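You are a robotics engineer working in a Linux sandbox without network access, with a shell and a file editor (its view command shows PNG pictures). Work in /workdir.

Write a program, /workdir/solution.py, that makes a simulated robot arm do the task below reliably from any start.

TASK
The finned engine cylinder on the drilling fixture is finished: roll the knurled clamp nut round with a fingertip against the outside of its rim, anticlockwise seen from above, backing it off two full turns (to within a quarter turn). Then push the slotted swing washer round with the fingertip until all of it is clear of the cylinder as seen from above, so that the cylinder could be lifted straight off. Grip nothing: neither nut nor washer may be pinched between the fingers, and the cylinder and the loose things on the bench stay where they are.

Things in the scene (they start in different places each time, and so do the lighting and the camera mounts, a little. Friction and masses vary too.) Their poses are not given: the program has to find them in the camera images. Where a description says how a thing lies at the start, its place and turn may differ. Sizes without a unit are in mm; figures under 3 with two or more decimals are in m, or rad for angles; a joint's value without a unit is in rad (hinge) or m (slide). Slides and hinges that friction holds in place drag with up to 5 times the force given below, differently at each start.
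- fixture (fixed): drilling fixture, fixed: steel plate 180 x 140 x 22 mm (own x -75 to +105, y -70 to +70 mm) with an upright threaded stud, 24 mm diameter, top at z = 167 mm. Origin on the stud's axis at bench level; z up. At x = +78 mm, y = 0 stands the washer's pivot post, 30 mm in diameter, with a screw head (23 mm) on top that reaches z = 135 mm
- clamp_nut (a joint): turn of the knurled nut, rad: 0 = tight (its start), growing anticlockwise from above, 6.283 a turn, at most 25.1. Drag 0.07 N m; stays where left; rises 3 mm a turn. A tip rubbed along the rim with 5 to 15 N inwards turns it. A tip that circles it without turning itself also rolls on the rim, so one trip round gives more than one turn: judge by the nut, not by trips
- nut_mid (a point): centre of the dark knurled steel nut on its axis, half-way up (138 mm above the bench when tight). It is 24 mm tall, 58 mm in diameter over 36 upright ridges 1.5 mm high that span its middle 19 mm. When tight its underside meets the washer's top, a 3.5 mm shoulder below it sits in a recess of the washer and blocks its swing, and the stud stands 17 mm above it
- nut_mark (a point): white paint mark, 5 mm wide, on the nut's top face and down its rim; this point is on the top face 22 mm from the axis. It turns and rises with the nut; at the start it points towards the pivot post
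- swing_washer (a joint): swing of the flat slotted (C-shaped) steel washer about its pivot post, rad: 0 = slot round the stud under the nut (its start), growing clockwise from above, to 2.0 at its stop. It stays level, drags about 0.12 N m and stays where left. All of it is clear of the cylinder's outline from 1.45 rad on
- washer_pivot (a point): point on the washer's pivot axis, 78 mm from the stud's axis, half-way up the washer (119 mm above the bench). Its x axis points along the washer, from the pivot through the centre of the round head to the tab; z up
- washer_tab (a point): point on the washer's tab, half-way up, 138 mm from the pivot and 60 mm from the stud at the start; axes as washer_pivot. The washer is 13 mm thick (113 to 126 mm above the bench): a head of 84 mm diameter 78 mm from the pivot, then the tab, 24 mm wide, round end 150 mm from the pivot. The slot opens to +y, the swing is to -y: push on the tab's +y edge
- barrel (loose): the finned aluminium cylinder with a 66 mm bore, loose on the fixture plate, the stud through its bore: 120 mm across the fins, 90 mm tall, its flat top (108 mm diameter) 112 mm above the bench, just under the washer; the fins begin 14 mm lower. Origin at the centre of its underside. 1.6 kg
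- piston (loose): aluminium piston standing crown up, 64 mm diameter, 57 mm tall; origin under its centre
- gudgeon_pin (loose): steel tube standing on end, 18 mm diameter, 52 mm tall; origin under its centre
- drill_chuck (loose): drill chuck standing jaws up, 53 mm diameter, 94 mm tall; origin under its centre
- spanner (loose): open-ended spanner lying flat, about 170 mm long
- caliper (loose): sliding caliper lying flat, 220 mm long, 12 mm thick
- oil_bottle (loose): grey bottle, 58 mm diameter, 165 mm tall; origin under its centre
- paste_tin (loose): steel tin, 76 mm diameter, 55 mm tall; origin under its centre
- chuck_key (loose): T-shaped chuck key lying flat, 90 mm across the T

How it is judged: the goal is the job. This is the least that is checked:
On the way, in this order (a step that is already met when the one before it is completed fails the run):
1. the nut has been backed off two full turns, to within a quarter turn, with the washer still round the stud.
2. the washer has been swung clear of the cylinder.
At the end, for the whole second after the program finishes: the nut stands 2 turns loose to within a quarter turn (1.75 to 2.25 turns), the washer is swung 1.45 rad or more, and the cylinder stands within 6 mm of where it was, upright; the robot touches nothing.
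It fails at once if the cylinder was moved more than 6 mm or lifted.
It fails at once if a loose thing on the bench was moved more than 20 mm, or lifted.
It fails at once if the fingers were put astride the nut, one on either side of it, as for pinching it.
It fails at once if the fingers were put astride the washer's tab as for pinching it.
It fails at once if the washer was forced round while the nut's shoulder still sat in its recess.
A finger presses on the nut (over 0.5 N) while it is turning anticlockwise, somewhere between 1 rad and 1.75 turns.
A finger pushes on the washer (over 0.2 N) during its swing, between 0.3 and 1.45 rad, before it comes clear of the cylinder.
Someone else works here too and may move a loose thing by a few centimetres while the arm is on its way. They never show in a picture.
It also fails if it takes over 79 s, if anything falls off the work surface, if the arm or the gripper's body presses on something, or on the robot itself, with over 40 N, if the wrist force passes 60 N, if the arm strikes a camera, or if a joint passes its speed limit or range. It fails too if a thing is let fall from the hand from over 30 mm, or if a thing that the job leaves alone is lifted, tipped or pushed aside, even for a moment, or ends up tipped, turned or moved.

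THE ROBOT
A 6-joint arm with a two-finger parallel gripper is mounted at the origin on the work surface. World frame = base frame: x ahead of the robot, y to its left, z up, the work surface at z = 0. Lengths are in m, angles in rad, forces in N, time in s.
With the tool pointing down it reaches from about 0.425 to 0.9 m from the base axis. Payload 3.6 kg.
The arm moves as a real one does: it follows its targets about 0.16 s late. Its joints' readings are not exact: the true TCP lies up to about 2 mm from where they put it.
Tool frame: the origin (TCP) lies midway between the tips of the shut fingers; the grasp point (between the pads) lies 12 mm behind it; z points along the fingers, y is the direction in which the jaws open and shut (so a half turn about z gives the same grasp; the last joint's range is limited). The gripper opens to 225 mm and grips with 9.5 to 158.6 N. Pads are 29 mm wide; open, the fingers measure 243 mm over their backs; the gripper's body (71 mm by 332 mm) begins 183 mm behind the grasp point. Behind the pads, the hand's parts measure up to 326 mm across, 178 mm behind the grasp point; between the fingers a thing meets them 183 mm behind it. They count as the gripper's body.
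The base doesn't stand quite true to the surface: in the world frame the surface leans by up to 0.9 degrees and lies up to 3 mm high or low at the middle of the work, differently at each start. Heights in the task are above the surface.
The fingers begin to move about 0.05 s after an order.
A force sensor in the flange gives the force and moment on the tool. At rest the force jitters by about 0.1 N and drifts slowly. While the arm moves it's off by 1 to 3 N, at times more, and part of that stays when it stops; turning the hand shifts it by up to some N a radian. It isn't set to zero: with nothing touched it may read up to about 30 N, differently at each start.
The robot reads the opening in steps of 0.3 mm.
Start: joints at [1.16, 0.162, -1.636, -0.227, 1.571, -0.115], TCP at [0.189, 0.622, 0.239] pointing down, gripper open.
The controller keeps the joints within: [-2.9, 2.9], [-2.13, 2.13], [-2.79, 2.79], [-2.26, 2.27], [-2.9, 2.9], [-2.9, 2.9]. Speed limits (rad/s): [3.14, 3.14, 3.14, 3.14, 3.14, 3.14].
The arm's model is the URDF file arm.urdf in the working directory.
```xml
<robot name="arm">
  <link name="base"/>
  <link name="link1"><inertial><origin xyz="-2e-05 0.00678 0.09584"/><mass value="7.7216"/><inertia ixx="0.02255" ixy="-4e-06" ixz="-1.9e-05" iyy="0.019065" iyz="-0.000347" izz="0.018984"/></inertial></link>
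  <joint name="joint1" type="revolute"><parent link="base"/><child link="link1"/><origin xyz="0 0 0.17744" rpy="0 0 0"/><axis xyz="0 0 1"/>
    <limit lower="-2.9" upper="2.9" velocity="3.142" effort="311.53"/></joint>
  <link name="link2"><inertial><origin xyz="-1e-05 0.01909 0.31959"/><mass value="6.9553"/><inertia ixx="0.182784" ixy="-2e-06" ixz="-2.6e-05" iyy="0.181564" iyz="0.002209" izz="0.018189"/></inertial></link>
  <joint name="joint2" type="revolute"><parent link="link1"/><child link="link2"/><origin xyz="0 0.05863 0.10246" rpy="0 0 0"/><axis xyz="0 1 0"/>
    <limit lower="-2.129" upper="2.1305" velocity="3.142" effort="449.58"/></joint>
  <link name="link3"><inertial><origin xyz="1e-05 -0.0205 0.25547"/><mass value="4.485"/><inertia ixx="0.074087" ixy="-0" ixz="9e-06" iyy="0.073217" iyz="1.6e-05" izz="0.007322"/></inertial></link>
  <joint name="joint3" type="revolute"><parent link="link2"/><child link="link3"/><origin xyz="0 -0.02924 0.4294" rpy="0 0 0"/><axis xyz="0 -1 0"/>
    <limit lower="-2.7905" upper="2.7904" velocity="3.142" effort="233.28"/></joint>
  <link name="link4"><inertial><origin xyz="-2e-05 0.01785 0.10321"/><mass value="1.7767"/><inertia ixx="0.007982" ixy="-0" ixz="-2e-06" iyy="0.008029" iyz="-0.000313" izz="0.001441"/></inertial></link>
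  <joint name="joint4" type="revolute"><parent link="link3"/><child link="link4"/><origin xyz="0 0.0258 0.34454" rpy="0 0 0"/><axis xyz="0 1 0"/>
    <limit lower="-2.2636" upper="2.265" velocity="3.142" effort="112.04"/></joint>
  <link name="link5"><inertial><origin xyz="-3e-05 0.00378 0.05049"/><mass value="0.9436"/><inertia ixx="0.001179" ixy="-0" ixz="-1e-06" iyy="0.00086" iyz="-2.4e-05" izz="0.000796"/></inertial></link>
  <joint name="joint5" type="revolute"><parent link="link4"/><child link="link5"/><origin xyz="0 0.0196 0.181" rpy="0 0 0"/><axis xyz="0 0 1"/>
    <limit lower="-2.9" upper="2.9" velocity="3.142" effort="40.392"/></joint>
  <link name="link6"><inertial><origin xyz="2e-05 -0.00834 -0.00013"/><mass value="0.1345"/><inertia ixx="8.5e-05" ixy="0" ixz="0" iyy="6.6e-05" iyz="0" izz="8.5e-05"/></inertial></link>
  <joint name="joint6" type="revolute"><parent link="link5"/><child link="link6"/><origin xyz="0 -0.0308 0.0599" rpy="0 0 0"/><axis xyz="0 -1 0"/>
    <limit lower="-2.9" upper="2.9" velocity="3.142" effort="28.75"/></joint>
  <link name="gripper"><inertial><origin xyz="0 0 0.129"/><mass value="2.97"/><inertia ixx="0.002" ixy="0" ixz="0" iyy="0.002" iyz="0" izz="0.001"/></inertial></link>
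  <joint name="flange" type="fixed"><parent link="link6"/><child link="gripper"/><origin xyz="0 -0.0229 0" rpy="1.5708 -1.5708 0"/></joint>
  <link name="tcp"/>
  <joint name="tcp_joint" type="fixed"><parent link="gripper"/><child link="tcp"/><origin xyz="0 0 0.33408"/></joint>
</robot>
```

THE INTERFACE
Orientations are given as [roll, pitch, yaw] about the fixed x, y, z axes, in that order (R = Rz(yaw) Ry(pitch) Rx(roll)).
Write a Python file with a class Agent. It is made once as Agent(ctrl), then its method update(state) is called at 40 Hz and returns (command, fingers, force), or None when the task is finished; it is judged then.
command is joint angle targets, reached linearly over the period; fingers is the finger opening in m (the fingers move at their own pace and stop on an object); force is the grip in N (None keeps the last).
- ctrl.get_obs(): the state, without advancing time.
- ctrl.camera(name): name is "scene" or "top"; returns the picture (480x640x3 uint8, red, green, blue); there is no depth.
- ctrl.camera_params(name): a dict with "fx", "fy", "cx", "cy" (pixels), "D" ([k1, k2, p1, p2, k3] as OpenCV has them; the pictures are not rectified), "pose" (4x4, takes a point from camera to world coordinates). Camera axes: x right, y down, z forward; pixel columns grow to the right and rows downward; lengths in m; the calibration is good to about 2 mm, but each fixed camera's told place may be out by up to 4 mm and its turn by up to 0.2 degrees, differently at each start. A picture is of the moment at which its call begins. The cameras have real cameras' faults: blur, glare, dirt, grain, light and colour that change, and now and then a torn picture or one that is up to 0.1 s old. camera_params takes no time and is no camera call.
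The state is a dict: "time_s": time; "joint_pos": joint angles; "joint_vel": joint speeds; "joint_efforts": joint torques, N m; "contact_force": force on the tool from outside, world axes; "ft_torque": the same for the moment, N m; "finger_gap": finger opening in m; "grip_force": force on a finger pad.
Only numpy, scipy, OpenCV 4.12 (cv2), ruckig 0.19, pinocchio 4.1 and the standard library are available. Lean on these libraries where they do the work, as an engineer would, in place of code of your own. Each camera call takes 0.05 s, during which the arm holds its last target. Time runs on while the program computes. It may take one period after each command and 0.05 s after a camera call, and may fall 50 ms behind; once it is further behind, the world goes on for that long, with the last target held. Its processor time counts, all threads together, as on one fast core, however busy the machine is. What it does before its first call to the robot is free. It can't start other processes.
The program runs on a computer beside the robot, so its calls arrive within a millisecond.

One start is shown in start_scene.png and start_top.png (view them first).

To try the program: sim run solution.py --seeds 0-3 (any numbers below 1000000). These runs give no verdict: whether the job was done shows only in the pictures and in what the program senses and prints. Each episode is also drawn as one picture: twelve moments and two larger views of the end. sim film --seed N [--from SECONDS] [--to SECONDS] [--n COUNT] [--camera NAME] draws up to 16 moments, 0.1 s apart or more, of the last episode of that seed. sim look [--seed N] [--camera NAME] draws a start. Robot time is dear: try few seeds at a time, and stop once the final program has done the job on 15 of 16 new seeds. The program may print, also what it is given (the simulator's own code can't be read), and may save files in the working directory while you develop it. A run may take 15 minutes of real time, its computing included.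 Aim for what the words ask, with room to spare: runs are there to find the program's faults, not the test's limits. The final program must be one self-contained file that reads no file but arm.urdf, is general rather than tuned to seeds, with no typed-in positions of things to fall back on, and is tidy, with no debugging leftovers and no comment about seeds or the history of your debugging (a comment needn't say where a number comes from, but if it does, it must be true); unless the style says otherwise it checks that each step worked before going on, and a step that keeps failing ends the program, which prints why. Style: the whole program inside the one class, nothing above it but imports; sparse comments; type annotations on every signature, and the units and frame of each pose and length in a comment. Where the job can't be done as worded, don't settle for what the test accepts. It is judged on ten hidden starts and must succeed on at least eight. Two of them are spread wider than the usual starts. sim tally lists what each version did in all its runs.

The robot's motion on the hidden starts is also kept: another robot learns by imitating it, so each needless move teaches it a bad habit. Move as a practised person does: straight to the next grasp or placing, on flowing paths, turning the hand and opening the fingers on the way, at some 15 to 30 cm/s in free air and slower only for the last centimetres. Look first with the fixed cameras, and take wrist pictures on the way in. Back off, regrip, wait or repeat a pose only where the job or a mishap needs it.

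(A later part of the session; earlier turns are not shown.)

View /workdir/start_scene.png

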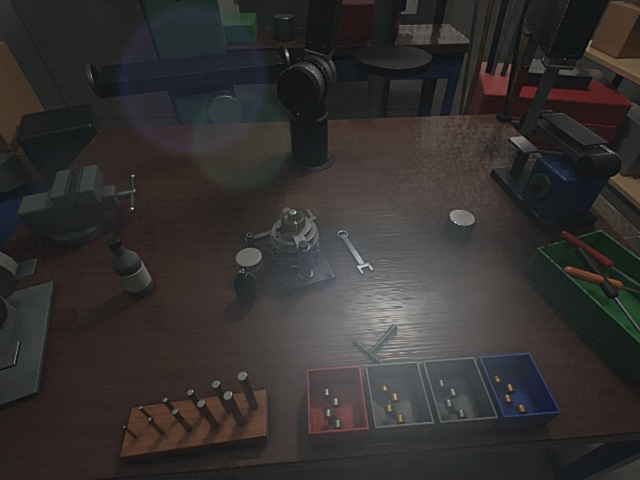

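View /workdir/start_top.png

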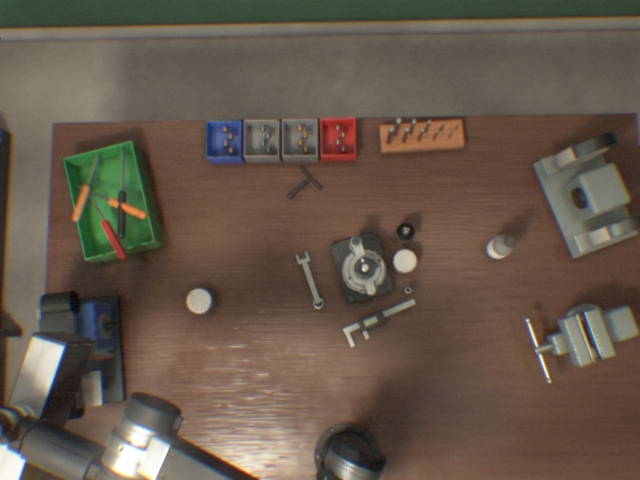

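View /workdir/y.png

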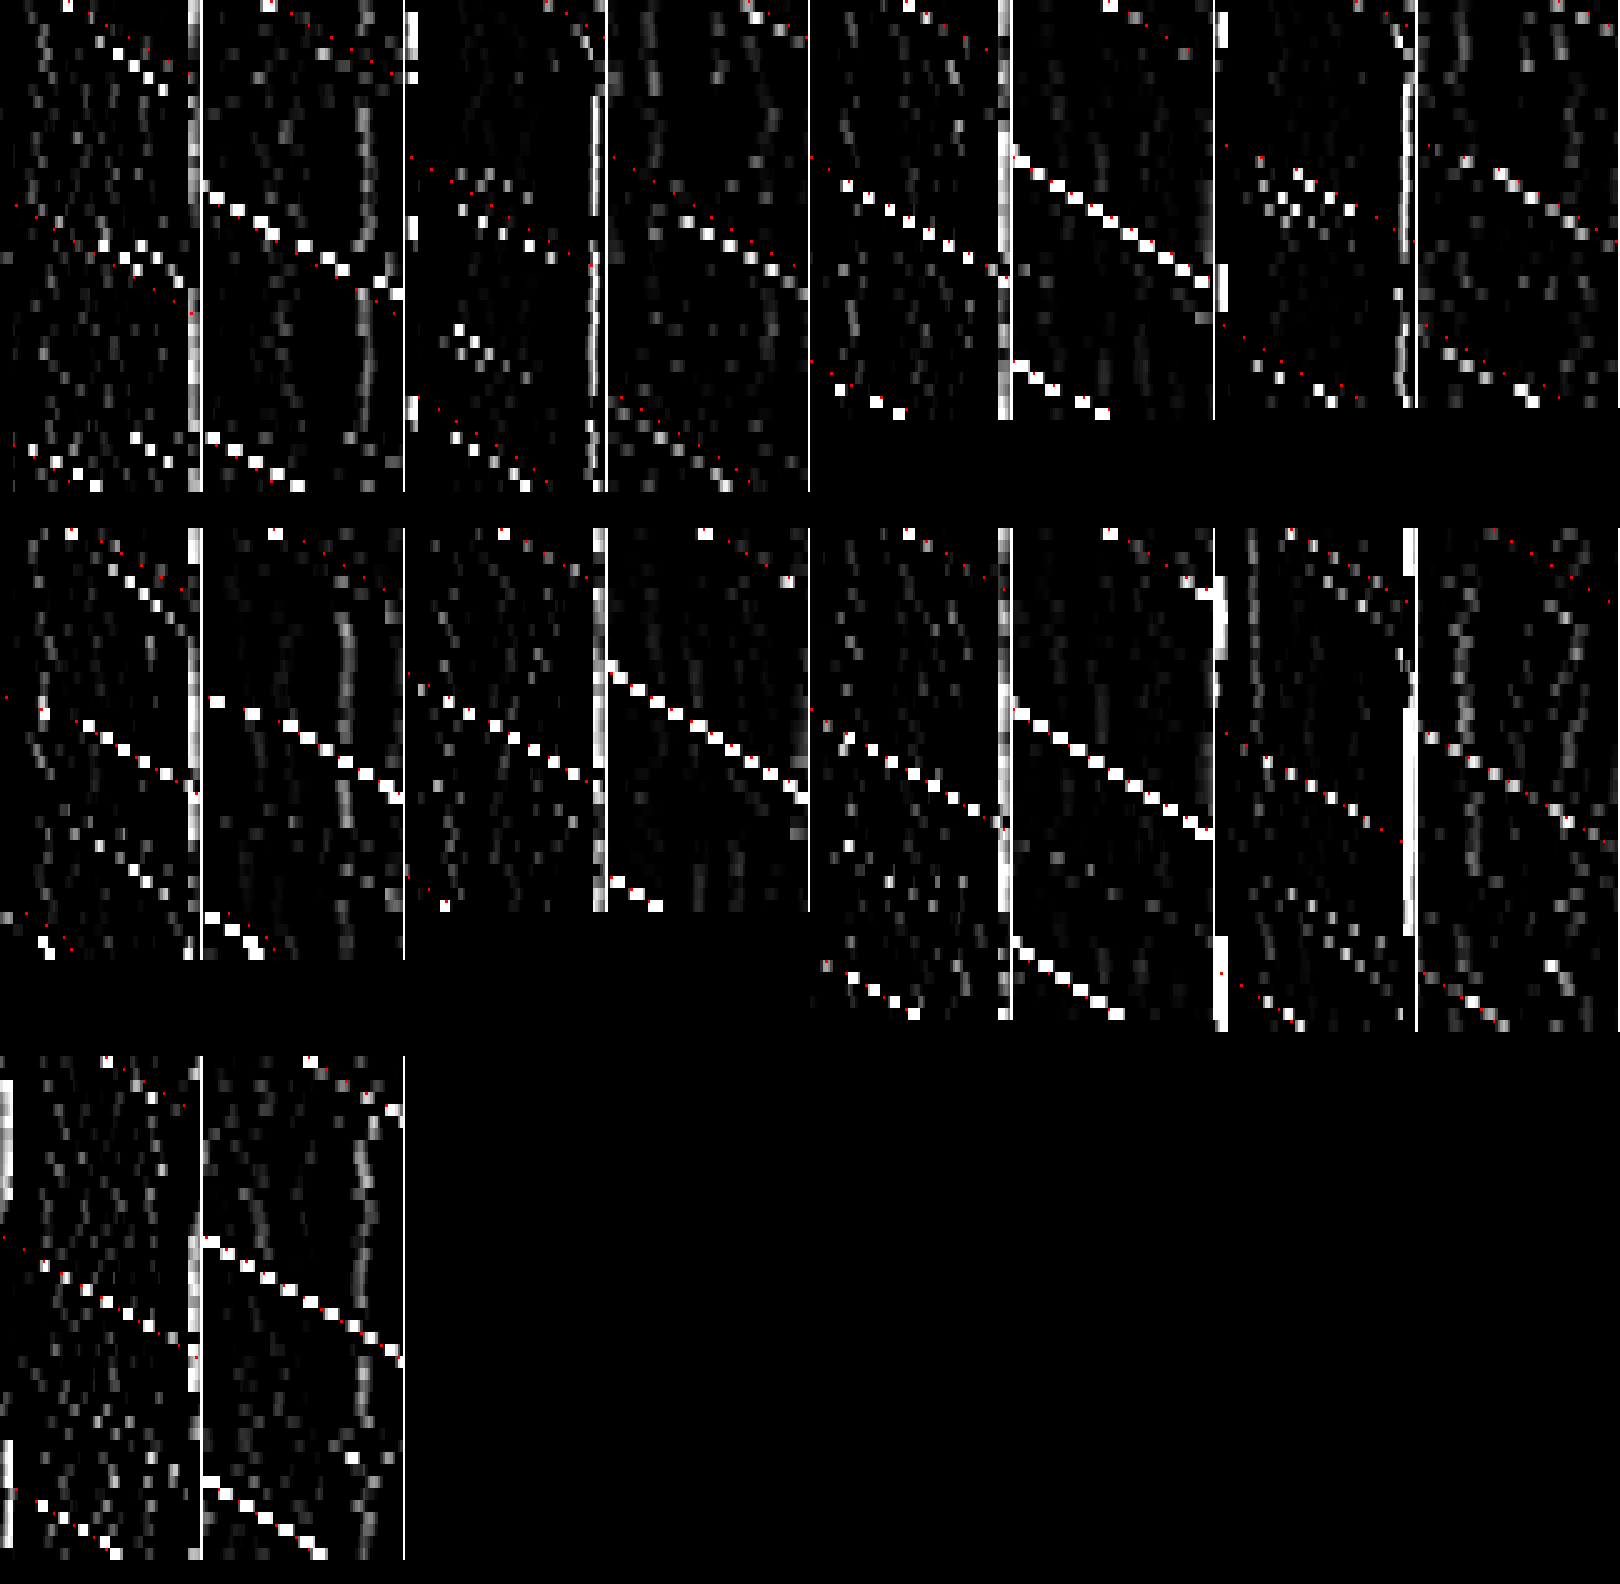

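```bash
cd /workdir; cat > m3.py <<'E'
exec(open('m2.py').read().split('cols=[]')[0])
np.set_printoptions(suppress=True,precision=1,linewidth=220)
W=abs(A)<1.15
for f in sorted(glob.glob('data/r*'))[-int(sys.argv[1]):]:
    d=pickle.load(open(f,'rb'));cam=d['cams']['scene'];c=d['seen'];T=[];N=[]
    for r,t,im in d['pics']:
        if r==99:continue
        o,view=prof(im,cam,c,r);rel=np.exp(1j*(c[2]-view))*(t[0]+1j*t[1])
        if rel.real>-.01 and abs(rel.imag)<.05:continue
        s=np.sqrt(np.maximum(o[0][0]+3,0)*np.maximum(o[1][0]+3,0))*W;i=s.argmax();sec=s[abs(A-A[i])>.25].max()
        x=(r+c[2]-view+3.14)%6.283-3.14
        if abs(x)<1.1:T.append('%.0f/%.0f:%+.2f'%(s[i],sec,A[i]-x))
        elif abs(x)>1.5:N.append('%.0f/%.0f@%.1f'%(s[i],sec,A[i]))
    print(f[-8:],'T',*T);print('   N',*N)
E
python3 m3.py 10
cat > w1.py <<'E'
import pickle,glob,sys,cv2,numpy as np,solution
np.set_printoptions(suppress=True,precision=2,linewidth=220)
class C:
    def camera_params(s,n):return d['cams'][n]
    def get_obs(s):return dict(joint_pos=np.zeros(6),time_s=0)
V=[]
for f in sorted(glob.glob('data/r*'))[-int(sys.argv[1]):]:
    d=pickle.load(open(f,'rb'));a=solution.Agent(C())
    if not d['pics'] or d['pics'][-1][0]!=99:continue
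    px,sl=a.rays('scene',d['seen'],85);S=np.arange(0,2.01,.1);Ds=[a.draw('scene',sl,d['seen'],s) for s in S];m=np.max([D[:,5] for D in Ds],0)>.05
    for im in(d['scene0'],d['pics'][-1][2]):
        I=im[px[m,1],px[m,0]].astype(float);I=(I-I.mean(0))/I.std();c=[]
        for D in Ds:
            A=np.c_[D[m],px[m]-px[m].mean(0)];c.append((A@np.linalg.lstsq(A,I,rcond=None)[0]-I).var())
        print(S[np.argmin(c)].round(1),np.array(c))
    V.append(im[px[:,1],px[:,0],::-1].reshape(171,171,3))
V+=[V[0]*0]*(-len(V)%4);cv2.imwrite('y.png',cv2.resize(np.vstack([np.hstack(V[i:i+4]) for i in range(0,len(V),4)]),None,fx=2.3,fy=2.3))
E
python3 w1.py 10
```

View /workdir/y.png

```text
8445.pkl T 0/0:-2.14 5/4:-1.05
   N 5/0@-0.4 22/0@-0.4 7/5@-0.2 5/0@-0.2 15/7@0.9
1485.pkl T 42/0:-0.32 45/6:-0.34 41/0:-0.37 29/0:-0.37 41/3:-0.36
   N 15/3@0.2 4/2@0.1 1/0@-0.1 0/0@-1.6 5/0@-0.7 1/0@-0.7 5/0@-0.9 2/2@0.6 3/1@-0.8 5/0@-0.4 5/2@-0.8
9207.pkl T 72/6:-0.03 130/3:-0.01 166/12:+0.01 51/5:-0.14 149/3:-0.08
   N 10/7@-0.9 4/4@-1.0 14/3@0.7 7/2@-1.0 8/4@0.4 7/7@-0.2 8/6@-0.8
2756.pkl T 35/0:-0.02 3/0:+0.31 31/3:-0.39 41/5:-0.34 70/0:-0.38
   N 13/0@0.2 5/0@0.8 1/0@0.4 3/0@0.0 0/0@-1.6 4/3@-0.8 3/1@-0.7 4/0@-0.2 3/0@0.7
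5646.pkl T 96/5:+0.07 150/13:+0.17 4/3:+0.55 110/7:-0.35
   N 5/5@-1.0 25/4@0.8 16/3@0.8 13/4@0.8 8/7@-0.9 7/4@-0.9 3/2@0.5
0761.pkl T 80/11:+0.01 144/5:+0.03 166/8:+0.10 86/5:+0.01
   N 9/9@-0.9 10/3@-0.8 4/2@-0.8 8/5@-1.0 8/5@0.4 6/5@-0.8
3901.pkl T
   N
8512.pkl T 80/7:+0.05 146/3:+0.08 159/2:+0.06 171/4:+0.10 174/8:+0.11 178/4:+0.16
   N 11/6@-0.9 10/6@-0.9 3/2@0.6 3/1@-0.8 7/6@0.7 5/5@0.4 8/6@-0.2
6842.pkl T 50/7:+0.04 45/6:+0.07 48/5:+0.08 33/4:+0.09 45/12:+0.10
   N 15/6@-1.0 24/8@-1.0 12/7@-0.9 21/8@-0.9 13/3@-0.9 20/5@-1.0
3302.pkl T 74/13:+0.04 73/13:+0.05 98/1:+0.05 116/7:+0.07 90/0:+0.13 112/6:+0.14
   N 34/13@1.0 11/5@-0.6 19/17@0.8 13/0@-0.8 8/0@-0.8 7/7@0.0 11/9@0.8
0.0 [0.59 0.62 0.66 0.68 0.7  0.7  0.68 0.67 0.71 0.73 0.73 0.74 0.75 0.74 0.71 0.67 0.65 0.63 0.61 0.61 0.61]
1.7 [0.71 0.73 0.76 0.78 0.8  0.81 0.8  0.81 0.84 0.84 0.83 0.83 0.81 0.78 0.76 0.73 0.68 0.55 0.68 0.79 0.83]
0.0 [0.69 0.77 0.81 0.82 0.83 0.84 0.85 0.85 0.85 0.85 0.85 0.85 0.84 0.84 0.84 0.84 0.84 0.84 0.84 0.84 0.84]
1.7 [0.92 0.93 0.92 0.91 0.9  0.91 0.91 0.91 0.91 0.91 0.91 0.92 0.92 0.91 0.88 0.82 0.71 0.57 0.74 0.89 0.92]
0.0 [0.47 0.48 0.49 0.52 0.55 0.57 0.59 0.6  0.6  0.61 0.62 0.62 0.63 0.63 0.63 0.63 0.63 0.63 0.64 0.64 0.64]
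1.7 [0.79 0.79 0.81 0.83 0.84 0.84 0.85 0.86 0.86 0.86 0.85 0.84 0.83 0.82 0.8  0.76 0.67 0.56 0.69 0.78 0.84]
0.0 [0.69 0.77 0.81 0.82 0.83 0.84 0.85 0.85 0.85 0.85 0.85 0.85 0.84 0.84 0.84 0.84 0.84 0.84 0.84 0.84 0.84]
1.7 [0.92 0.92 0.91 0.9  0.9  0.9  0.91 0.9  0.9  0.9  0.91 0.91 0.91 0.9  0.87 0.81 0.69 0.56 0.75 0.88 0.92]
2.0 [0.51 0.54 0.56 0.56 0.57 0.58 0.58 0.61 0.65 0.67 0.68 0.68 0.68 0.67 0.66 0.64 0.61 0.58 0.55 0.52 0.51]
1.7 [0.69 0.71 0.74 0.73 0.71 0.71 0.72 0.76 0.8  0.8  0.8  0.79 0.78 0.75 0.72 0.69 0.62 0.49 0.6  0.69 0.73]
0.0 [0.47 0.48 0.49 0.52 0.55 0.57 0.59 0.6  0.6  0.61 0.62 0.62 0.63 0.63 0.63 0.63 0.63 0.63 0.64 0.64 0.64]
1.7 [0.79 0.79 0.81 0.82 0.83 0.83 0.84 0.84 0.84 0.84 0.84 0.83 0.82 0.81 0.79 0.76 0.67 0.54 0.66 0.77 0.83]
0.0 [0.42 0.5  0.54 0.53 0.53 0.52 0.52 0.53 0.52 0.52 0.51 0.52 0.53 0.55 0.55 0.54 0.53 0.53 0.53 0.54 0.53]
1.7 [0.9  0.91 0.92 0.93 0.93 0.92 0.92 0.91 0.89 0.89 0.9  0.91 0.91 0.91 0.9  0.87 0.76 0.54 0.54 0.77 0.9 ]
0.0 [0.65 0.67 0.68 0.7  0.71 0.74 0.76 0.77 0.77 0.78 0.78 0.78 0.77 0.75 0.73 0.72 0.71 0.7  0.69 0.69 0.69]
1.7 [0.8  0.83 0.85 0.86 0.87 0.88 0.89 0.88 0.88 0.88 0.88 0.87 0.86 0.84 0.82 0.79 0.71 0.58 0.76 0.83 0.84]
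```

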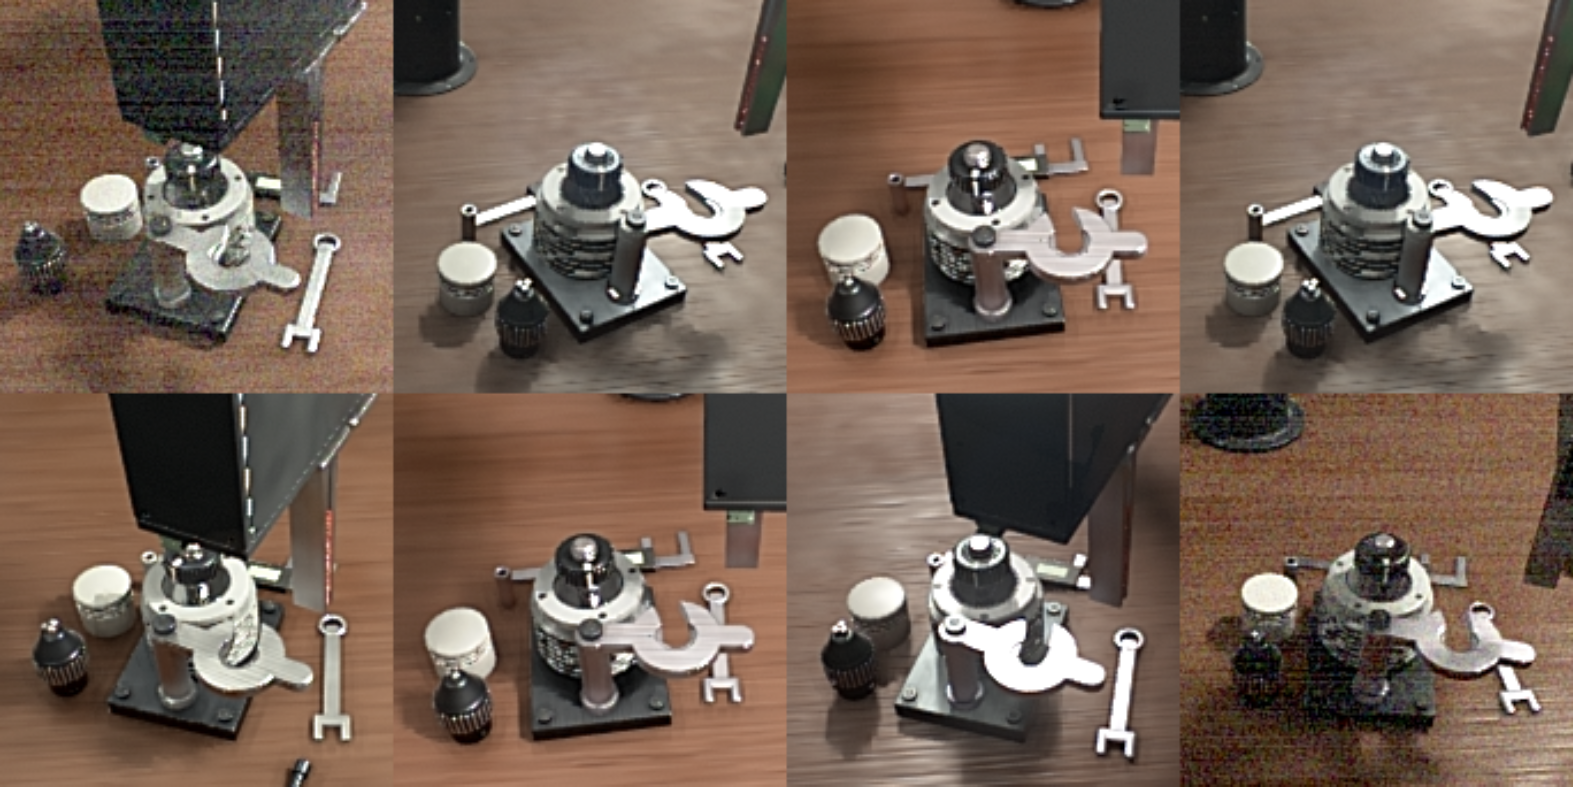

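```bash
cd /workdir; cp solution.py old1.py; python3 - <<'E'
old=open('old1.py').read()
vision=old[old.index('    def search(self'):]
a=vision.index('    def fit(self')
vision=vision[:a]+'''    @staticmethod
    def misfit(parts: np.ndarray, pixels: np.ndarray, image: np.ndarray) -> np.ndarray:
        """What a drawing leaves unexplained when each part takes the colour that suits the picture best."""
        colours = image[pixels[:, 1], pixels[:, 0]]
        colours = (colours - colours.mean(0)) / (colours.std() + 1e-6)
        basis = np.c_[parts, (pixels - pixels.mean(0)) / 50]
        paints = np.linalg.solve(basis.T @ basis + 1e-3 * np.eye(basis.shape[1]), basis.T @ colours)
        return (basis @ paints - colours).ravel()

    def fit(self, name: str, image: np.ndarray, placing: np.ndarray) -> tuple[np.ndarray, float]:
        """Refined placing, and its mean squared misfit."""
        half = 55
        pixels, slopes = self.rays(name, placing, half)
        covered = (self.draw(name, slopes, placing)[:, -1] < 0.5).reshape(2 * half + 1, -1)
        near = cv2.dilate(covered.astype(np.uint8), np.ones((9, 9))).ravel() > 0
        pixels, slopes = pixels[near], slopes[near]

        def residual(trial: np.ndarray) -> np.ndarray:
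            return self.misfit(self.draw(name, slopes, trial), pixels, image)

        result = least_squares(residual, placing, x_scale=[0.003, 0.003, 0.05], loss="soft_l1", f_scale=0.3,
                               max_nfev=15, ftol=1e-4)
        return result.x, float(np.mean(result.fun ** 2))

    def camera_bearing(self) -> float:
        """Direction from the nut to the scene camera (rad, fixture frame)."""
        x, y = np.asarray(self.cameras["scene"]["pose"])[:2, 3] - self.seen[:2]
        return self.wrap(np.arctan2(y, x) - self.seen[2])

    def see_mark(self, turn: float, finger: np.ndarray) -> Optional[float]:
        """Bearing (rad, fixture frame) of the paint mark; finger is the TCP from the nut (m, fixture axes)."""
        grey = self.picture("scene").mean(2)
        facing = self.camera_bearing()
        angles = np.arange(-1.6, 1.6, 0.04)  # rad, from the direction of the camera
        world = angles + facing + self.seen[2]
        rim = (np.full(8, 0.0285), np.linspace(0.131, 0.145, 8), 5)  # radii, heights (m, fixture frame); width
        face = (np.linspace(0.019, 0.025, 4), np.full(4, 0.15), 7)
        strength = abs(angles) < self.MARK_IN_VIEW
        for radii, heights, width in (rim, face):
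            points = np.stack(np.broadcast_arrays(self.seen[0] + np.outer(radii, np.cos(world)),
                                                  self.seen[1] + np.outer(radii, np.sin(world)),
                                                  heights[:, None] + self.NUT_RISE * turn), -1)
            light = gaussian_filter1d(self.sample("scene", grey, points).mean(0), 1)
            stripe = light - np.maximum(np.roll(light, width), np.roll(light, -width))
            strength = strength * np.sqrt(np.maximum(stripe + 3, 0))
        nearer, sideways = self.turned(finger, -facing)
        if nearer > 0:
            strength[abs(self.NUT_RADIUS * np.sin(angles) - sideways) < 0.022] = 0
        best = strength.argmax()
        if strength[best] < max(10, 1.5 * strength[abs(angles - angles[best]) > 0.25].max()):
            return None
        return angles[best] + facing

    def see_swing(self) -> float:
        """The washer's swing (rad), or 0 if the picture shows it nowhere new."""
        swings = np.arange(0.2, 2.01, 0.06)
        pixels, slopes = self.rays("scene", self.seen, 100)
        swept = np.any([self.draw("scene", slopes[::3], self.seen, s)[:, self.WASHER_PART] > 0.05
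                        for s in np.arange(0.0, 2.01, 0.125)], axis=0)
        pixels, slopes = pixels[::3][swept], slopes[::3][swept]
        now = self.picture("scene")
        drawings = [self.draw("scene", slopes, self.seen, s) for s in swings]
        gain = np.array([self.misfit(parts, pixels, self.first_view).var() - self.misfit(parts, pixels, now).var()
                         for parts in drawings])
        return float(swings[gain.argmax()]) if gain.max() - np.median(gain) > 0.05 else 0.0
'''
head='''from collections import deque
from operator import itemgetter
from typing import Any, Generator, Iterator, Optional

import cv2
import numpy as np
import pinocchio as pin
from ruckig import InputParameter, Ruckig, Trajectory
from scipy.interpolate import BPoly
from scipy.ndimage import gaussian_filter1d
from scipy.optimize import least_squares


class Agent:
    """Rolls the clamp nut loose with the shut fingertips, then pushes the swing washer clear.

    Units are m, rad, N and s. World frame: the robot's base. Fixture frame: origin on the stud's
    axis at bench level, x towards the pivot post, z up. A placing is [x, y, yaw] of the fixture
    in the world frame. The tool always points down.
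    """

    DT = 0.025
    TIME_LIMIT = 76.0

    # The joint servos, as identified from the arm's effort readings
    SERVO_STIFFNESS = np.array([4420.0, 6390.0, 3310.0, 1590.0, 570.0, 410.0])  # N m/rad
    SERVO_DAMPING = np.array([385.0, 478.0, 180.0, 54.0, 20.0, 7.5])  # N m s/rad
    SERVO_LAG = 0.0625  # s, twice in series, after a delay of one period
    JOINT_FRICTION = np.array([13.3, 28.0, 16.6, 6.85, 2.2, 1.85])  # N m

    YIELD_LOAD = np.array([4.0, 14.0, 6.0, 1.3, 0.2, 0.15])  # N m of unwanted load at which a still joint is freed
    TIP = np.array([0.0145, 0.009])  # m, half sizes of the shut tips along tool x and y
    NUT_RADIUS = 0.029  # m
    NUT_RISE = 0.003 / (2 * np.pi)  # m/rad
    NUT_GOAL = 4 * np.pi
    MARK_IN_VIEW = 1.2  # rad either side of the scene camera's direction
    PIVOT = np.array([0.078, 0.0])  # m, fixture frame
    SCREW_TOP = 0.135  # m, fixture frame
    ROLL_HEIGHT = 0.137  # m, fixture frame: the tips against the tight nut
    PUSH_HEIGHT = 0.119  # m, fixture frame: the tips against the tab
    PUSH_RADIUS = 0.14  # m from the pivot
    SWING_GOAL = 1.72
    SWING_CLEAR = 1.55
    WASHER_PART = 5  # the washer's column in a drawing

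    class Failure(Exception):
        """A step that could not be done."""

    def __init__(self, ctrl: Any) -> None:
        self.ctrl = ctrl
        self.model = pin.buildModelFromUrdf("arm.urdf")
        self.data = self.model.createData()
        self.tcp = self.model.getFrameId("tcp")
        self.cameras = {name: ctrl.camera_params(name) for name in ("top", "scene")}
        self.state = ctrl.get_obs()

        self.joints = np.array(self.state["joint_pos"])  # where the joints are meant to go
        self.order = self.joints  # what the servos are told
        self.trail = self.joints
        self.sense = np.zeros(6)  # each joint's direction of travel
        self.sent = deque([self.joints] * 2, maxlen=2)
        self.lagged = np.array([self.joints] * 2)
        self.clock = self.state["time_s"]
        self.wound = np.zeros(6)  # N m, held in the servos' integrators

        self.origin = np.zeros(3)  # m, the fixture frame's origin in the world frame
        self.yaw = 0.0  # rad, the fixture frame's turn in the world frame
        self.axes = np.eye(3)
        self.target = np.zeros(4)  # commanded TCP [x, y, z, yaw] (m, rad), fixture frame
        self.force_zero = np.zeros(3)  # N, world axes

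        self.seen = np.zeros(3)  # placing as the scene camera has it
        self.first_view = np.zeros((480, 640, 3), np.float32)
        self.sightings = deque(maxlen=3)  # (rolled, mark's bearing), rad
        self.looked_at = 0.0  # rad rolled at the last picture
        self.slip = 0.0  # rad, rolled but not turned
        self.confirmed = 0.0  # rad, the nut's last turn read from its mark
        self.steps = self.job()

    def update(self, state: dict) -> Optional[tuple]:
        self.state = state
        self.watch_servos()
        try:
            if state["time_s"] > self.TIME_LIMIT:
                raise self.Failure("out of time")
            return next(self.steps, None)
        except self.Failure as why:
            print(f"Stopped: {why}")
            return None

    # The job

    def job(self) -> Iterator[tuple]:
        self.locate_fixture()
        yield from self.feel_height()
        yield from self.meet_rim()
        turn = yield from self.roll_nut()
        swing = 0.0
        for _ in range(3):
            yield from self.push_washer(swing)
            swing = self.see_swing() or self.see_swing()
            if swing >= self.SWING_CLEAR:
                print(f"Done: nut backed off {turn / (2 * np.pi):.2f} turns, washer swung {swing:.2f} rad")
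                return
        raise self.Failure("the washer is not seen clear of the cylinder after three pushes")

    def feel_height(self) -> Iterator[tuple]:
        """Comes down on the pivot's screw head: the cameras give no height fine enough for the tab."""
        start = self.target[:3]  # m, fixture frame, as are all points of the job
        head = np.r_[self.PIVOT, self.SCREW_TOP]
        # The arm yields most along this slant, so the touch is soft.
        slant = -np.r_[self.outward(head), 1.0]
        near = head - 0.009 * slant
        high = near - 0.06 * slant
        yield from self.glide([start, np.r_[(start[:2] + high[:2]) / 2, start[2] + 0.02], high, near],
                              0.0, 0.3, end_speed=0.015)
        if not (yield from self.probe(slant, 0.015, 0.026, np.array([0.0, 0.0, 1.0]))):
            raise self.Failure("the pivot's screw head was not felt where the cameras put it")
        self.shift_origin(np.array([0.0, 0.0, self.tip()[2] - self.SCREW_TOP]))

    def meet_rim(self) -> Iterator[tuple]:
        start = self.target[:3]  # m, fixture frame
        slant = np.array([-1.0, 0.0, -0.35])
        near = np.array([self.NUT_RADIUS + self.TIP[0], 0.0, self.ROLL_HEIGHT]) - 0.011 * slant
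        yield from self.glide([start, start + [0.003, 0, 0.009], near - 0.006 * slant, near],
                              0.0, 0.08, end_speed=0.011)
        if not (yield from self.probe(slant, 0.011, 0.028, np.array([1.0, 0.0, 0.0]))):
            raise self.Failure("the nut's rim was not felt where the cameras put it")

    def roll_nut(self) -> Generator[tuple, None, float]:
        """Circles the nut under a steady press without turning the hand; returns the nut's turn (rad)."""
        span = np.linspace(-0.016, 0.016, 129)
        centres = np.stack(np.meshgrid(span, span), -1).reshape(-1, 2)  # m, fixture frame: where the nut may be
        cost = (centres ** 2).sum(1) / (2 * 0.004 ** 2)
        last = self.tip()
        lead, level = last[:2], last[2]  # m, fixture frame: the point the tips chase, and their first height
        radial = self.outward(np.zeros(3))
        speed = drag = rolled = skidded = 0.0
        step = 0.001  # m along the rim
        steady_at = self.state["time_s"]
        while True:
            tip, force = self.tip(), self.force()
            load = np.linalg.norm(force[:2])
            if step > 0 and load > 3:
                miss = self.rim_gap(tip[:2] - centres)[0] + load / 5e4
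                cost += np.log1p((miss / 0.0005) ** 2) * step / 0.001
            centre, doubt = self.likeliest(centres, cost)

            gap, normal = self.rim_gap(tip[:2] - centre)
            along = self.turned(normal, np.pi / 2)
            step, last = (tip - last)[:2] @ along, tip
            pressed = force[:2] @ normal
            drag += 0.15 * (max(-force[:2] @ along, 0.0) - drag)
            if 2 < pressed:
                rolled += step / self.NUT_RADIUS
                skidded += step / self.NUT_RADIUS * (drag > 0.6 * pressed)
            if 2 < pressed < 30:
                steady_at = self.state["time_s"]
            if self.state["time_s"] - steady_at > 2 or gap < -0.006:
                raise self.Failure("the fingertip could not be kept on the nut's rim")

            turn = self.count_turn(rolled, tip[:2] - centre)
            # Until the mark shows on its second pass, go on a little to allow for unseen slip.
            goal = self.NUT_GOAL + (0.0 if self.confirmed > 0.75 * self.NUT_GOAL else 0.7)
            left = (goal - turn) * self.NUT_RADIUS - (lead - tip[:2]) @ along  # m
            if left < 0.0005:
                break

            # Slower while the centre is unsure, where shoulder and elbow reverse, and under overload.
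            normal = self.rim_gap(lead - centre)[1]
            speed = min(speed + 0.08 * self.DT, np.sqrt(2 * 0.08 * left),
                        np.interp(doubt, [0.001, 0.003], [0.04, 0.018]), 0.04 - 0.02 * (radial @ normal) ** 8,
                        np.interp(load, [24, 34], [0.04, 0.0]))
            lead = lead + self.turned(normal, np.pi / 2) * speed * self.DT
            off, normal = self.rim_gap(lead - centre)
            lead = lead - off * normal
            along = self.turned(normal, np.pi / 2)
            heading = self.turned(self.rim_gap(lead - 0.09 * speed * along - centre)[1], np.pi / 2)
            height = tip[2] + 0.085 * (level + self.NUT_RISE * turn - tip[2])
            press = np.clip(5 + 1.3 * drag, 10, 15)
            yield self.press_along(np.r_[lead + 0.75 * gap * normal, height],
                                   speed * np.r_[heading + 0.03 * normal, self.NUT_RISE / self.NUT_RADIUS],
                                   np.r_[press * normal - drag * along, 0.0],
                                   np.r_[(force[:2] @ normal - press) * normal, 0.9 * force[2]])
        if goal > self.NUT_GOAL:
            if skidded > np.pi:
                raise self.Failure("the fingertip may have slipped and the nut's mark cannot be seen")
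            print("The nut's mark was not seen on its second pass: its turn is reckoned from the fingertip's travel")
        self.shift_origin(np.r_[centre, 0.0])
        return turn

    def count_turn(self, rolled: float, finger: np.ndarray) -> float:
        """The nut's turn (rad): the angle rolled, corrected by the mark. finger: TCP from the nut (m, fixture axes)."""
        turn = rolled - self.slip
        facing = self.camera_bearing()
        due = facing + 2 * np.pi * (1 + round((self.confirmed - facing) / (2 * np.pi))) - self.MARK_IN_VIEW
        if turn < due or rolled - self.looked_at < 0.25:
            return turn
        self.looked_at = rolled
        bearing = self.see_mark(turn, finger)
        if bearing is None:
            return turn
        self.sightings.append((rolled, bearing))
        moved, advanced = np.diff(self.sightings, axis=0).T
        # Glints stay put; the mark keeps pace with the finger.
        if len(moved) == 2 and np.all((moved < 0.9) & (advanced > 0.3 * moved) & (advanced < moved + 0.2)):
            self.slip += (turn - bearing + 0.7) % (2 * np.pi) - 0.7
            self.confirmed = rolled - self.slip
        return rolled - self.slip

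    def push_washer(self, swing: float) -> Iterator[tuple]:
        """Goes round the nut to the tab, now at this swing (rad), sweeps it out and withdraws."""
        start = self.target[:3]  # m, fixture frame
        first = swing - 0.04
        behind = self.push_point(swing - 0.14)
        bearing = np.arctan2(start[1], start[0])
        sweep = self.wrap(np.arctan2(behind[1], behind[0]) - bearing)
        around = [np.r_[self.turned(np.array([0.074, 0.0]), bearing + share * sweep), max(start[2], 0.147)]
                  for share in np.linspace(0.05, 0.95, 6)]
        yield from self.glide([start, *around, behind + [0, 0, 0.022], behind - [0, 0, 0.002], self.push_point(first)],
                              -first, 0.2, end_speed=0.03)
        self.force_zero = self.state["contact_force"]
        for run in self.timing((self.SWING_GOAL - first) * self.PUSH_RADIUS, 0.15, 0.2, 0.03, 0.0):
            swing = first + run / self.PUSH_RADIUS
            yield self.command(self.push_point(swing), -swing)
            # The sensor's zero shifts as the hand turns.
            self.force_zero = self.force_zero + 0.04 * (self.state["contact_force"] - self.force_zero)
            if np.linalg.norm(self.force()) > 18:
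                yield from self.glide([self.target[:3], self.push_point(swing - 0.12)], -swing, 0.2)
                raise self.Failure("the washer is blocked")
        back = self.push_point(self.SWING_GOAL - 0.1)
        away = self.push_point(self.SWING_GOAL - 0.6)
        yield from self.glide([self.target[:3], back, back + [0, 0, 0.05], away + [0, 0, 0.08]], -swing, 0.25)

    def push_point(self, swing: float) -> np.ndarray:
        """TCP (m, fixture frame) with a finger's back flat on the tab of the washer at this swing."""
        beside_tab = np.array([-self.PUSH_RADIUS, -0.012 - self.TIP[1]])
        return np.r_[self.PIVOT + self.turned(beside_tab, -swing), self.PUSH_HEIGHT]

    def rim_gap(self, offset: np.ndarray) -> tuple[np.ndarray, np.ndarray]:
        """Gap (m) and outward normal between tips and rim, the TCP at offset (m, fixture axes) from the nut."""
        nearest = offset - np.clip(offset, -self.TIP, self.TIP)
        distance = np.hypot(nearest[..., 0], nearest[..., 1]) + 1e-9
        return distance - self.NUT_RADIUS, nearest / distance[..., None]

    @staticmethod
    def likeliest(points: np.ndarray, cost: np.ndarray) -> tuple[np.ndarray, float]:
        """Mean and spread (m) of points (m, any frame) with these negative log likelihoods."""
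        weight = np.exp(cost.min() - cost)
        mean = np.average(points, axis=0, weights=weight)
        return mean, float(np.sqrt(np.average(((points - mean) ** 2).sum(1), weights=weight)))

    # Frames and sensing

    @staticmethod
    def wrap(angle: float) -> float:
        return (angle + np.pi) % (2 * np.pi) - np.pi

    @staticmethod
    def turned(vector: np.ndarray, angle: float) -> np.ndarray:
        c, s = np.cos(angle), np.sin(angle)
        return np.array([[c, -s], [s, c]]) @ vector

    def outward(self, point: np.ndarray) -> np.ndarray:
        """Level direction (fixture axes) from the robot's base to a point (m, fixture frame)."""
        offset = (self.origin @ self.axes + point)[:2]
        return offset / np.linalg.norm(offset)

    def shift_origin(self, shift: np.ndarray) -> None:
        """Moves the fixture frame by shift (m, fixture axes), leaving the arm's target where it is."""
        self.origin = self.origin + self.axes @ shift
        self.target = self.target - np.r_[shift, 0.0]

    def hand(self, joints: np.ndarray) -> pin.SE3:
        """Tool frame in the world frame (m)."""
        pin.framesForwardKinematics(self.model, self.data, joints)
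        return self.data.oMf[self.tcp].copy()

    def tip(self) -> np.ndarray:
        """Measured TCP (m, fixture frame)."""
        return (self.hand(np.asarray(self.state["joint_pos"])).translation - self.origin) @ self.axes

    def force(self) -> np.ndarray:
        """Force on the tool (N, fixture axes)."""
        return (self.state["contact_force"] - self.force_zero) @ self.axes

    def watch_servos(self) -> None:
        """Replays the orders through the servos' lag, to tell from the efforts what their integrators hold."""
        for _ in range(round((self.state["time_s"] - self.clock) / self.DT)):
            for order in np.linspace(*self.sent, 6)[1:]:
                self.lagged += (np.array([order, self.lagged[0]]) - self.lagged) * self.DT / 5 / self.SERVO_LAG
            self.sent.append(self.order)
        self.clock = self.state["time_s"]
        joints = np.asarray(self.state["joint_pos"])
        rate = (self.lagged[0] - self.lagged[1]) / self.SERVO_LAG
        wound = (self.state["joint_efforts"] - pin.computeGeneralizedGravity(self.model, self.data, joints)
                 - self.SERVO_STIFFNESS * (self.lagged[1] - joints)
                 - self.SERVO_DAMPING * (rate - self.state["joint_vel"]))
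        self.wound += 0.2 * (wound - self.wound)

    # Motion

    def send(self, joints: np.ndarray, torque: np.ndarray) -> tuple:
        """Order that has the servos give this torque (N m) at these angles, with the fingers shut."""
        order = joints + (torque - self.wound) / self.SERVO_STIFFNESS
        if np.any((abs(order - self.order) > 0.8 * self.DT * self.model.velocityLimit)
                  | (order < self.model.lowerPositionLimit) | (order > self.model.upperPositionLimit)):
            raise self.Failure("the path is out of the arm's reach")
        self.joints, self.order = joints, order
        return order, 0.0, 60.0

    def command(self, point: np.ndarray, yaw: float) -> tuple:
        """Order for the TCP at point (m) and yaw (rad), fixture frame, allowing for the joints' friction."""
        self.target = np.r_[point, yaw]
        goal = pin.SE3(pin.rpy.rpyToMatrix(np.pi, 0.0, self.yaw + yaw), self.origin + self.axes @ point)
        joints = self.joints
        for _ in range(3):
            error = pin.log6(self.hand(joints).actInv(goal)).vector
            joints = joints + np.linalg.solve(pin.computeFrameJacobian(self.model, self.data, joints, self.tcp), error)
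        trail = np.clip(self.trail, joints - 1.5e-4, joints + 1.5e-4)
        self.sense = np.where(trail != self.trail, np.sign(trail - self.trail), self.sense)
        self.trail = trail
        return self.send(joints, self.JOINT_FRICTION * self.sense)

    def press_along(self, point: np.ndarray, velocity: np.ndarray, wanted: np.ndarray, excess: np.ndarray) -> tuple:
        """Order in contact. Fixture frame: point (m), velocity (m/s), the reaction wanted and that felt beyond it (N)."""
        self.target = np.r_[point, 0.0]
        joints = np.asarray(self.state["joint_pos"])
        hand = self.hand(joints)
        jacobian = pin.computeFrameJacobian(self.model, self.data, joints, self.tcp, pin.LOCAL_WORLD_ALIGNED)
        askew = pin.log3(pin.rpy.rpyToMatrix(np.pi, 0.0, self.yaw) @ hand.rotation.T)
        # Tilt is righted only gently: a wrist joint that sticks would put the other joints' torques out.
        move = np.r_[self.origin + self.axes @ point - hand.translation, askew * [0.1, 0.1, 1.0]]
        rates = np.linalg.solve(jacobian, np.r_[self.axes @ velocity, 0.25 * askew])
        to_torque = jacobian[:3].T @ self.axes
        sense = np.clip(rates / 0.001 + to_torque @ excess / self.YIELD_LOAD, -1, 1)
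        return self.send(joints + np.linalg.solve(jacobian, move),
                         self.JOINT_FRICTION * sense - to_torque @ (wanted - 1.3 * excess))

'''
mid=old[old.index('    def timing(self'):old.index('    def probe(self')]+'''    def probe(self, heading: np.ndarray, speed: float, reach: float,
              normal: np.ndarray) -> Generator[tuple, None, bool]:
        """Creeps on, at most reach (m), until pushed back along normal; directions in fixture axes."""
        recent = deque([self.state["contact_force"]], maxlen=20)
        step = heading / np.linalg.norm(heading) * speed * self.DT
        felt = 0
        for _ in range(int(reach / (speed * self.DT))):
            yield self.command(self.target[:3] + step, self.target[3])
            self.force_zero = np.median(recent, axis=0)
            if len(recent) > 5 and self.force() @ normal > 3:
                felt += 1
                if felt == 3 or self.force() @ normal > 8:
                    return True
            else:
                felt = 0
                recent.append(self.state["contact_force"])
        return False

'''+old[old.index('    # Vision'):old.index('    def locate_fixture')]+'''    def locate_fixture(self) -> None:
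        for _ in range(4):
            top, scene = (np.median([self.picture(name) for _ in range(3)], axis=0) for name in ("top", "scene"))
            guess, match = self.search(top)
            above = min((self.fit("top", top, guess + [0, 0, flip]) for flip in (0, np.pi)), key=itemgetter(1))[0]
            above = self.fit("top", top, above)[0]
            self.seen = self.fit("scene", scene, above)[0]
            differ = self.seen - above
            if match > 0.3 and np.hypot(*differ[:2]) < 0.025 and abs(differ[2]) < 0.15:
                break
        else:
            raise self.Failure("the two cameras do not agree on where the fixture is")
        self.first_view = scene
        # The scene camera is the nearer one, but along x it cannot tell distance from height.
        x, y, yaw = above + differ * [0.45, 0.65, 0.4]
        self.origin = np.array([x, y, 0.0])
        self.yaw = self.wrap(yaw)
        self.axes = pin.rpy.rpyToMatrix(0.0, 0.0, self.yaw)
        self.target = np.r_[self.tip(), pin.rpy.matrixToRpy(self.hand(self.joints).rotation)[2] - self.yaw]

'''
s=head+mid+vision
s=s.replace('''        plan = self.sample("top", image[..., 1:].mean(2), np.stack(np.meshgrid(xs, ys, [0.13], indexing="ij"), -1)[:, :, 0])
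''','''        grid = np.stack(np.meshgrid(xs, ys, [0.13], indexing="ij"), -1)[:, :, 0]
        plan = self.sample("top", image[..., 1:].mean(2), grid)
''').replace('"""Distance (m) along a path at each control period."""','"""Distance (m) along a path of this length (m) at each control period."""')
s=s.replace('''        pixels = cv2.projectPoints(local, np.zeros(3), np.zeros(3), *self.lens(name))[0]''','''        pixels = cv2.projectPoints(local, np.zeros(3), np.zeros(3), *self.lens(name))[0]''')
open('solution.py','w').write(s)
E
cat > wrap.py <<'E'

import pickle,time,sys
Sol=Agent
class Agent(Sol):
    def __init__(s,c):
        s.log=[];s.X=[];s.pics=[];s.ph=0;s.marks=[];s.name='data/s%d.pkl'%time.time_ns();super().__init__(c)
    def picture(s,n):
        p=super().picture(n);s.pics.append((s.ph,s.slip,s.looked_at,n,p.astype('uint8')));return p
    def see_mark(s,t,f):
        b=super().see_mark(t,f);s.marks.append('%.1f:%s'%(t,'-' if b is None else '%+.2f'%s.wrap(b-t-s.slip)));return b
    def feel_height(s):
        s.ph=1;s.o0=s.origin.copy();yield from super().feel_height();s.ph=2
    def press_along(s,p,v,w,e):
        s.X.append(np.r_[s.state['time_s'],s.force(),w,e,s.tip(),p]);return super().press_along(p,v,w,e)
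    def roll_nut(s):
        s.ph=3;r=yield from super().roll_nut();s.ph=4;return r
    def update(s,st):
        r=super().update(st)
        s.log.append(np.r_[st['time_s'],s.ph,s.origin+s.axes@s.target[:3],s.hand(st['joint_pos']).translation,st['contact_force'],s.force(),s.order,st['joint_pos']])
        if r is None:
            L=np.array(s.log);X=np.array(s.X);print(s.name,'yaw %.2f'%s.yaw,'origin',s.origin.round(4),'vision err',((s.o0-s.origin)*1e3).round(1));print(*s.marks)
            if len(X):
                n=np.linalg.norm(X[8:,1:3],axis=1);print('load %.1f..%.1f mean %.1f, wanted %.1f, z %.1f..%.1f slip %.2f'%(n.min(),n.max(),n.mean(),np.linalg.norm(X[:,4:6],axis=1).mean(),X[0,12]*1e3,X[-1,12]*1e3,s.slip))
            pickle.dump(dict(L=L,X=X,pics=s.pics,cams=s.cameras,seen=s.seen,origin=s.origin,yaw=s.yaw),open(s.name,'wb'))
        return r
E
cat > clr.py <<'E'
import numpy as np,solution
class C:
    def camera_params(s,n):return {}
    def get_obs(s):return dict(joint_pos=np.zeros(6),time_s=0,contact_force=np.zeros(3))
class A(solution.Agent):
    def command(s,p,y):s.target=np.r_[p,y];return s.target
g=np.stack(np.meshgrid(np.linspace(-1,1,15),np.linspace(-1,1,11)),-1).reshape(-1,2)*A.TIP;g=g[:,0]+1j*g[:,1]
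def wash(w,sw):
    w=(w-.078)*np.exp(1j*sw)+.078;return np.minimum(abs(w)-.042,abs(w-np.clip(w.real,-.06,.078))-.012).min()
for b in list(np.arange(-3,3.2,.5))+[2.1,'r0','r1']:
    a=A(C());sw=0
    if isinstance(b,str):a.target=np.r_[a.push_point(1.12)+[0,0,.08],-1.72];sw=int(b[1])
    else:
        p=.05*np.array([np.cos(b),np.sin(b)]);gp,n=a.rim_gap(p);a.target=np.r_[p-gp*n,.14,0]
    P=np.array(list(a.push_washer(sw)));W=[p[0]+1j*p[1]+g*np.exp(1j*p[3]) for p in P];i=np.argmin(abs(P[:,:3]-a.push_point(sw-.04)).sum(1));j=np.argmin(abs(P[:,:3]-a.push_point(1.72)).sum(1))
    print(b,'T %.1f %.1f %.1f'%(i/40,j/40,len(P)/40),'nut %.1f'%(1e3*min(max(abs(w).min()-.029,p[2]-.167) for w,p in zip(W[20:],P[20:]))),'nut0 %.1f'%(1e3*min(abs(w).min()-.029 for w in W[:20])),'washer %.1f'%(1e3*min(max(wash(w,sw),p[2]-.126) for w,p in zip(W[:i],P))),'head %.1f'%(1e3*min(max(abs(w-.078).min()-.0115,p[2]-.135) for w,p in zip(W,P))),'zmin %.1f'%(P[:,2].min()*1e3),'out %.1f'%(1e3*min(max(wash(w,1.72),p[2]-.126) for w,p in zip(W[j+10:],P[j+10:]))),'yawrate %.1f'%(abs(np.diff(P[:,3])).max()*40))
E
python3 clr.py; awk 'length>120' solution.py
```

```text
-3.0 T 1.0 3.5 4.9 nut 19.1 nut0 0.0 washer 5.7 head 95.5 zmin 118.9 out 4.0 yawrate 1.1
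-2.5 T 0.9 3.5 4.8 nut 19.1 nut0 0.0 washer 5.7 head 90.6 zmin 118.9 out 4.0 yawrate 1.1
-2.0 T 1.1 3.6 4.9 nut 19.1 nut0 0.0 washer 5.7 head 76.2 zmin 118.9 out 4.0 yawrate 1.1
-1.5 T 1.2 3.7 5.1 nut 19.1 nut0 0.0 washer 5.7 head 55.1 zmin 118.9 out 4.0 yawrate 1.1
-1.0 T 1.3 3.8 5.2 nut 19.1 nut0 0.0 washer 5.7 head 35.8 zmin 118.9 out 4.0 yawrate 1.1
-0.5 T 1.4 3.9 5.3 nut 19.1 nut0 0.0 washer 5.7 head 14.6 zmin 118.9 out 4.0 yawrate 1.1
0.0 T 1.6 4.0 5.4 nut 16.1 nut0 0.0 washer 5.7 head 5.7 zmin 118.9 out 4.0 yawrate 1.1
0.5 T 1.6 4.1 5.5 nut 10.0 nut0 0.0 washer 5.7 head 7.3 zmin 118.9 out 4.0 yawrate 1.1
1.0 T 1.6 4.0 5.4 nut 11.3 nut0 0.0 washer 5.7 head 35.8 zmin 118.9 out 4.0 yawrate 1.1
1.5 T 1.4 4.0 5.3 nut 16.3 nut0 0.0 washer 5.7 head 55.1 zmin 118.9 out 4.0 yawrate 1.1
2.0 T 1.3 3.8 5.2 nut 19.1 nut0 0.0 washer 5.7 head 76.2 zmin 118.9 out 4.0 yawrate 1.1
2.5 T 1.2 3.7 5.1 nut 19.1 nut0 0.0 washer 5.7 head 90.6 zmin 118.9 out 4.0 yawrate 1.1
3.0 T 1.1 3.6 5.0 nut 19.1 nut0 0.0 washer 5.7 head 95.5 zmin 118.9 out 4.0 yawrate 1.1
2.1 T 1.3 3.8 5.2 nut 19.1 nut0 0.0 washer 5.7 head 79.5 zmin 118.9 out 4.0 yawrate 1.1
r0 T 1.7 4.2 5.6 nut 19.1 nut0 43.2 washer 5.7 head 97.9 zmin 118.9 out 4.0 yawrate 2.6
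r1 T 1.3 2.9 4.2 nut 31.3 nut0 41.9 washer 5.7 head 86.9 zmin 118.9 out 4.0 yawrate 1.8
        """Order in contact. Fixture frame: point (m), velocity (m/s), the reaction wanted and that felt beyond it (N)."""
```

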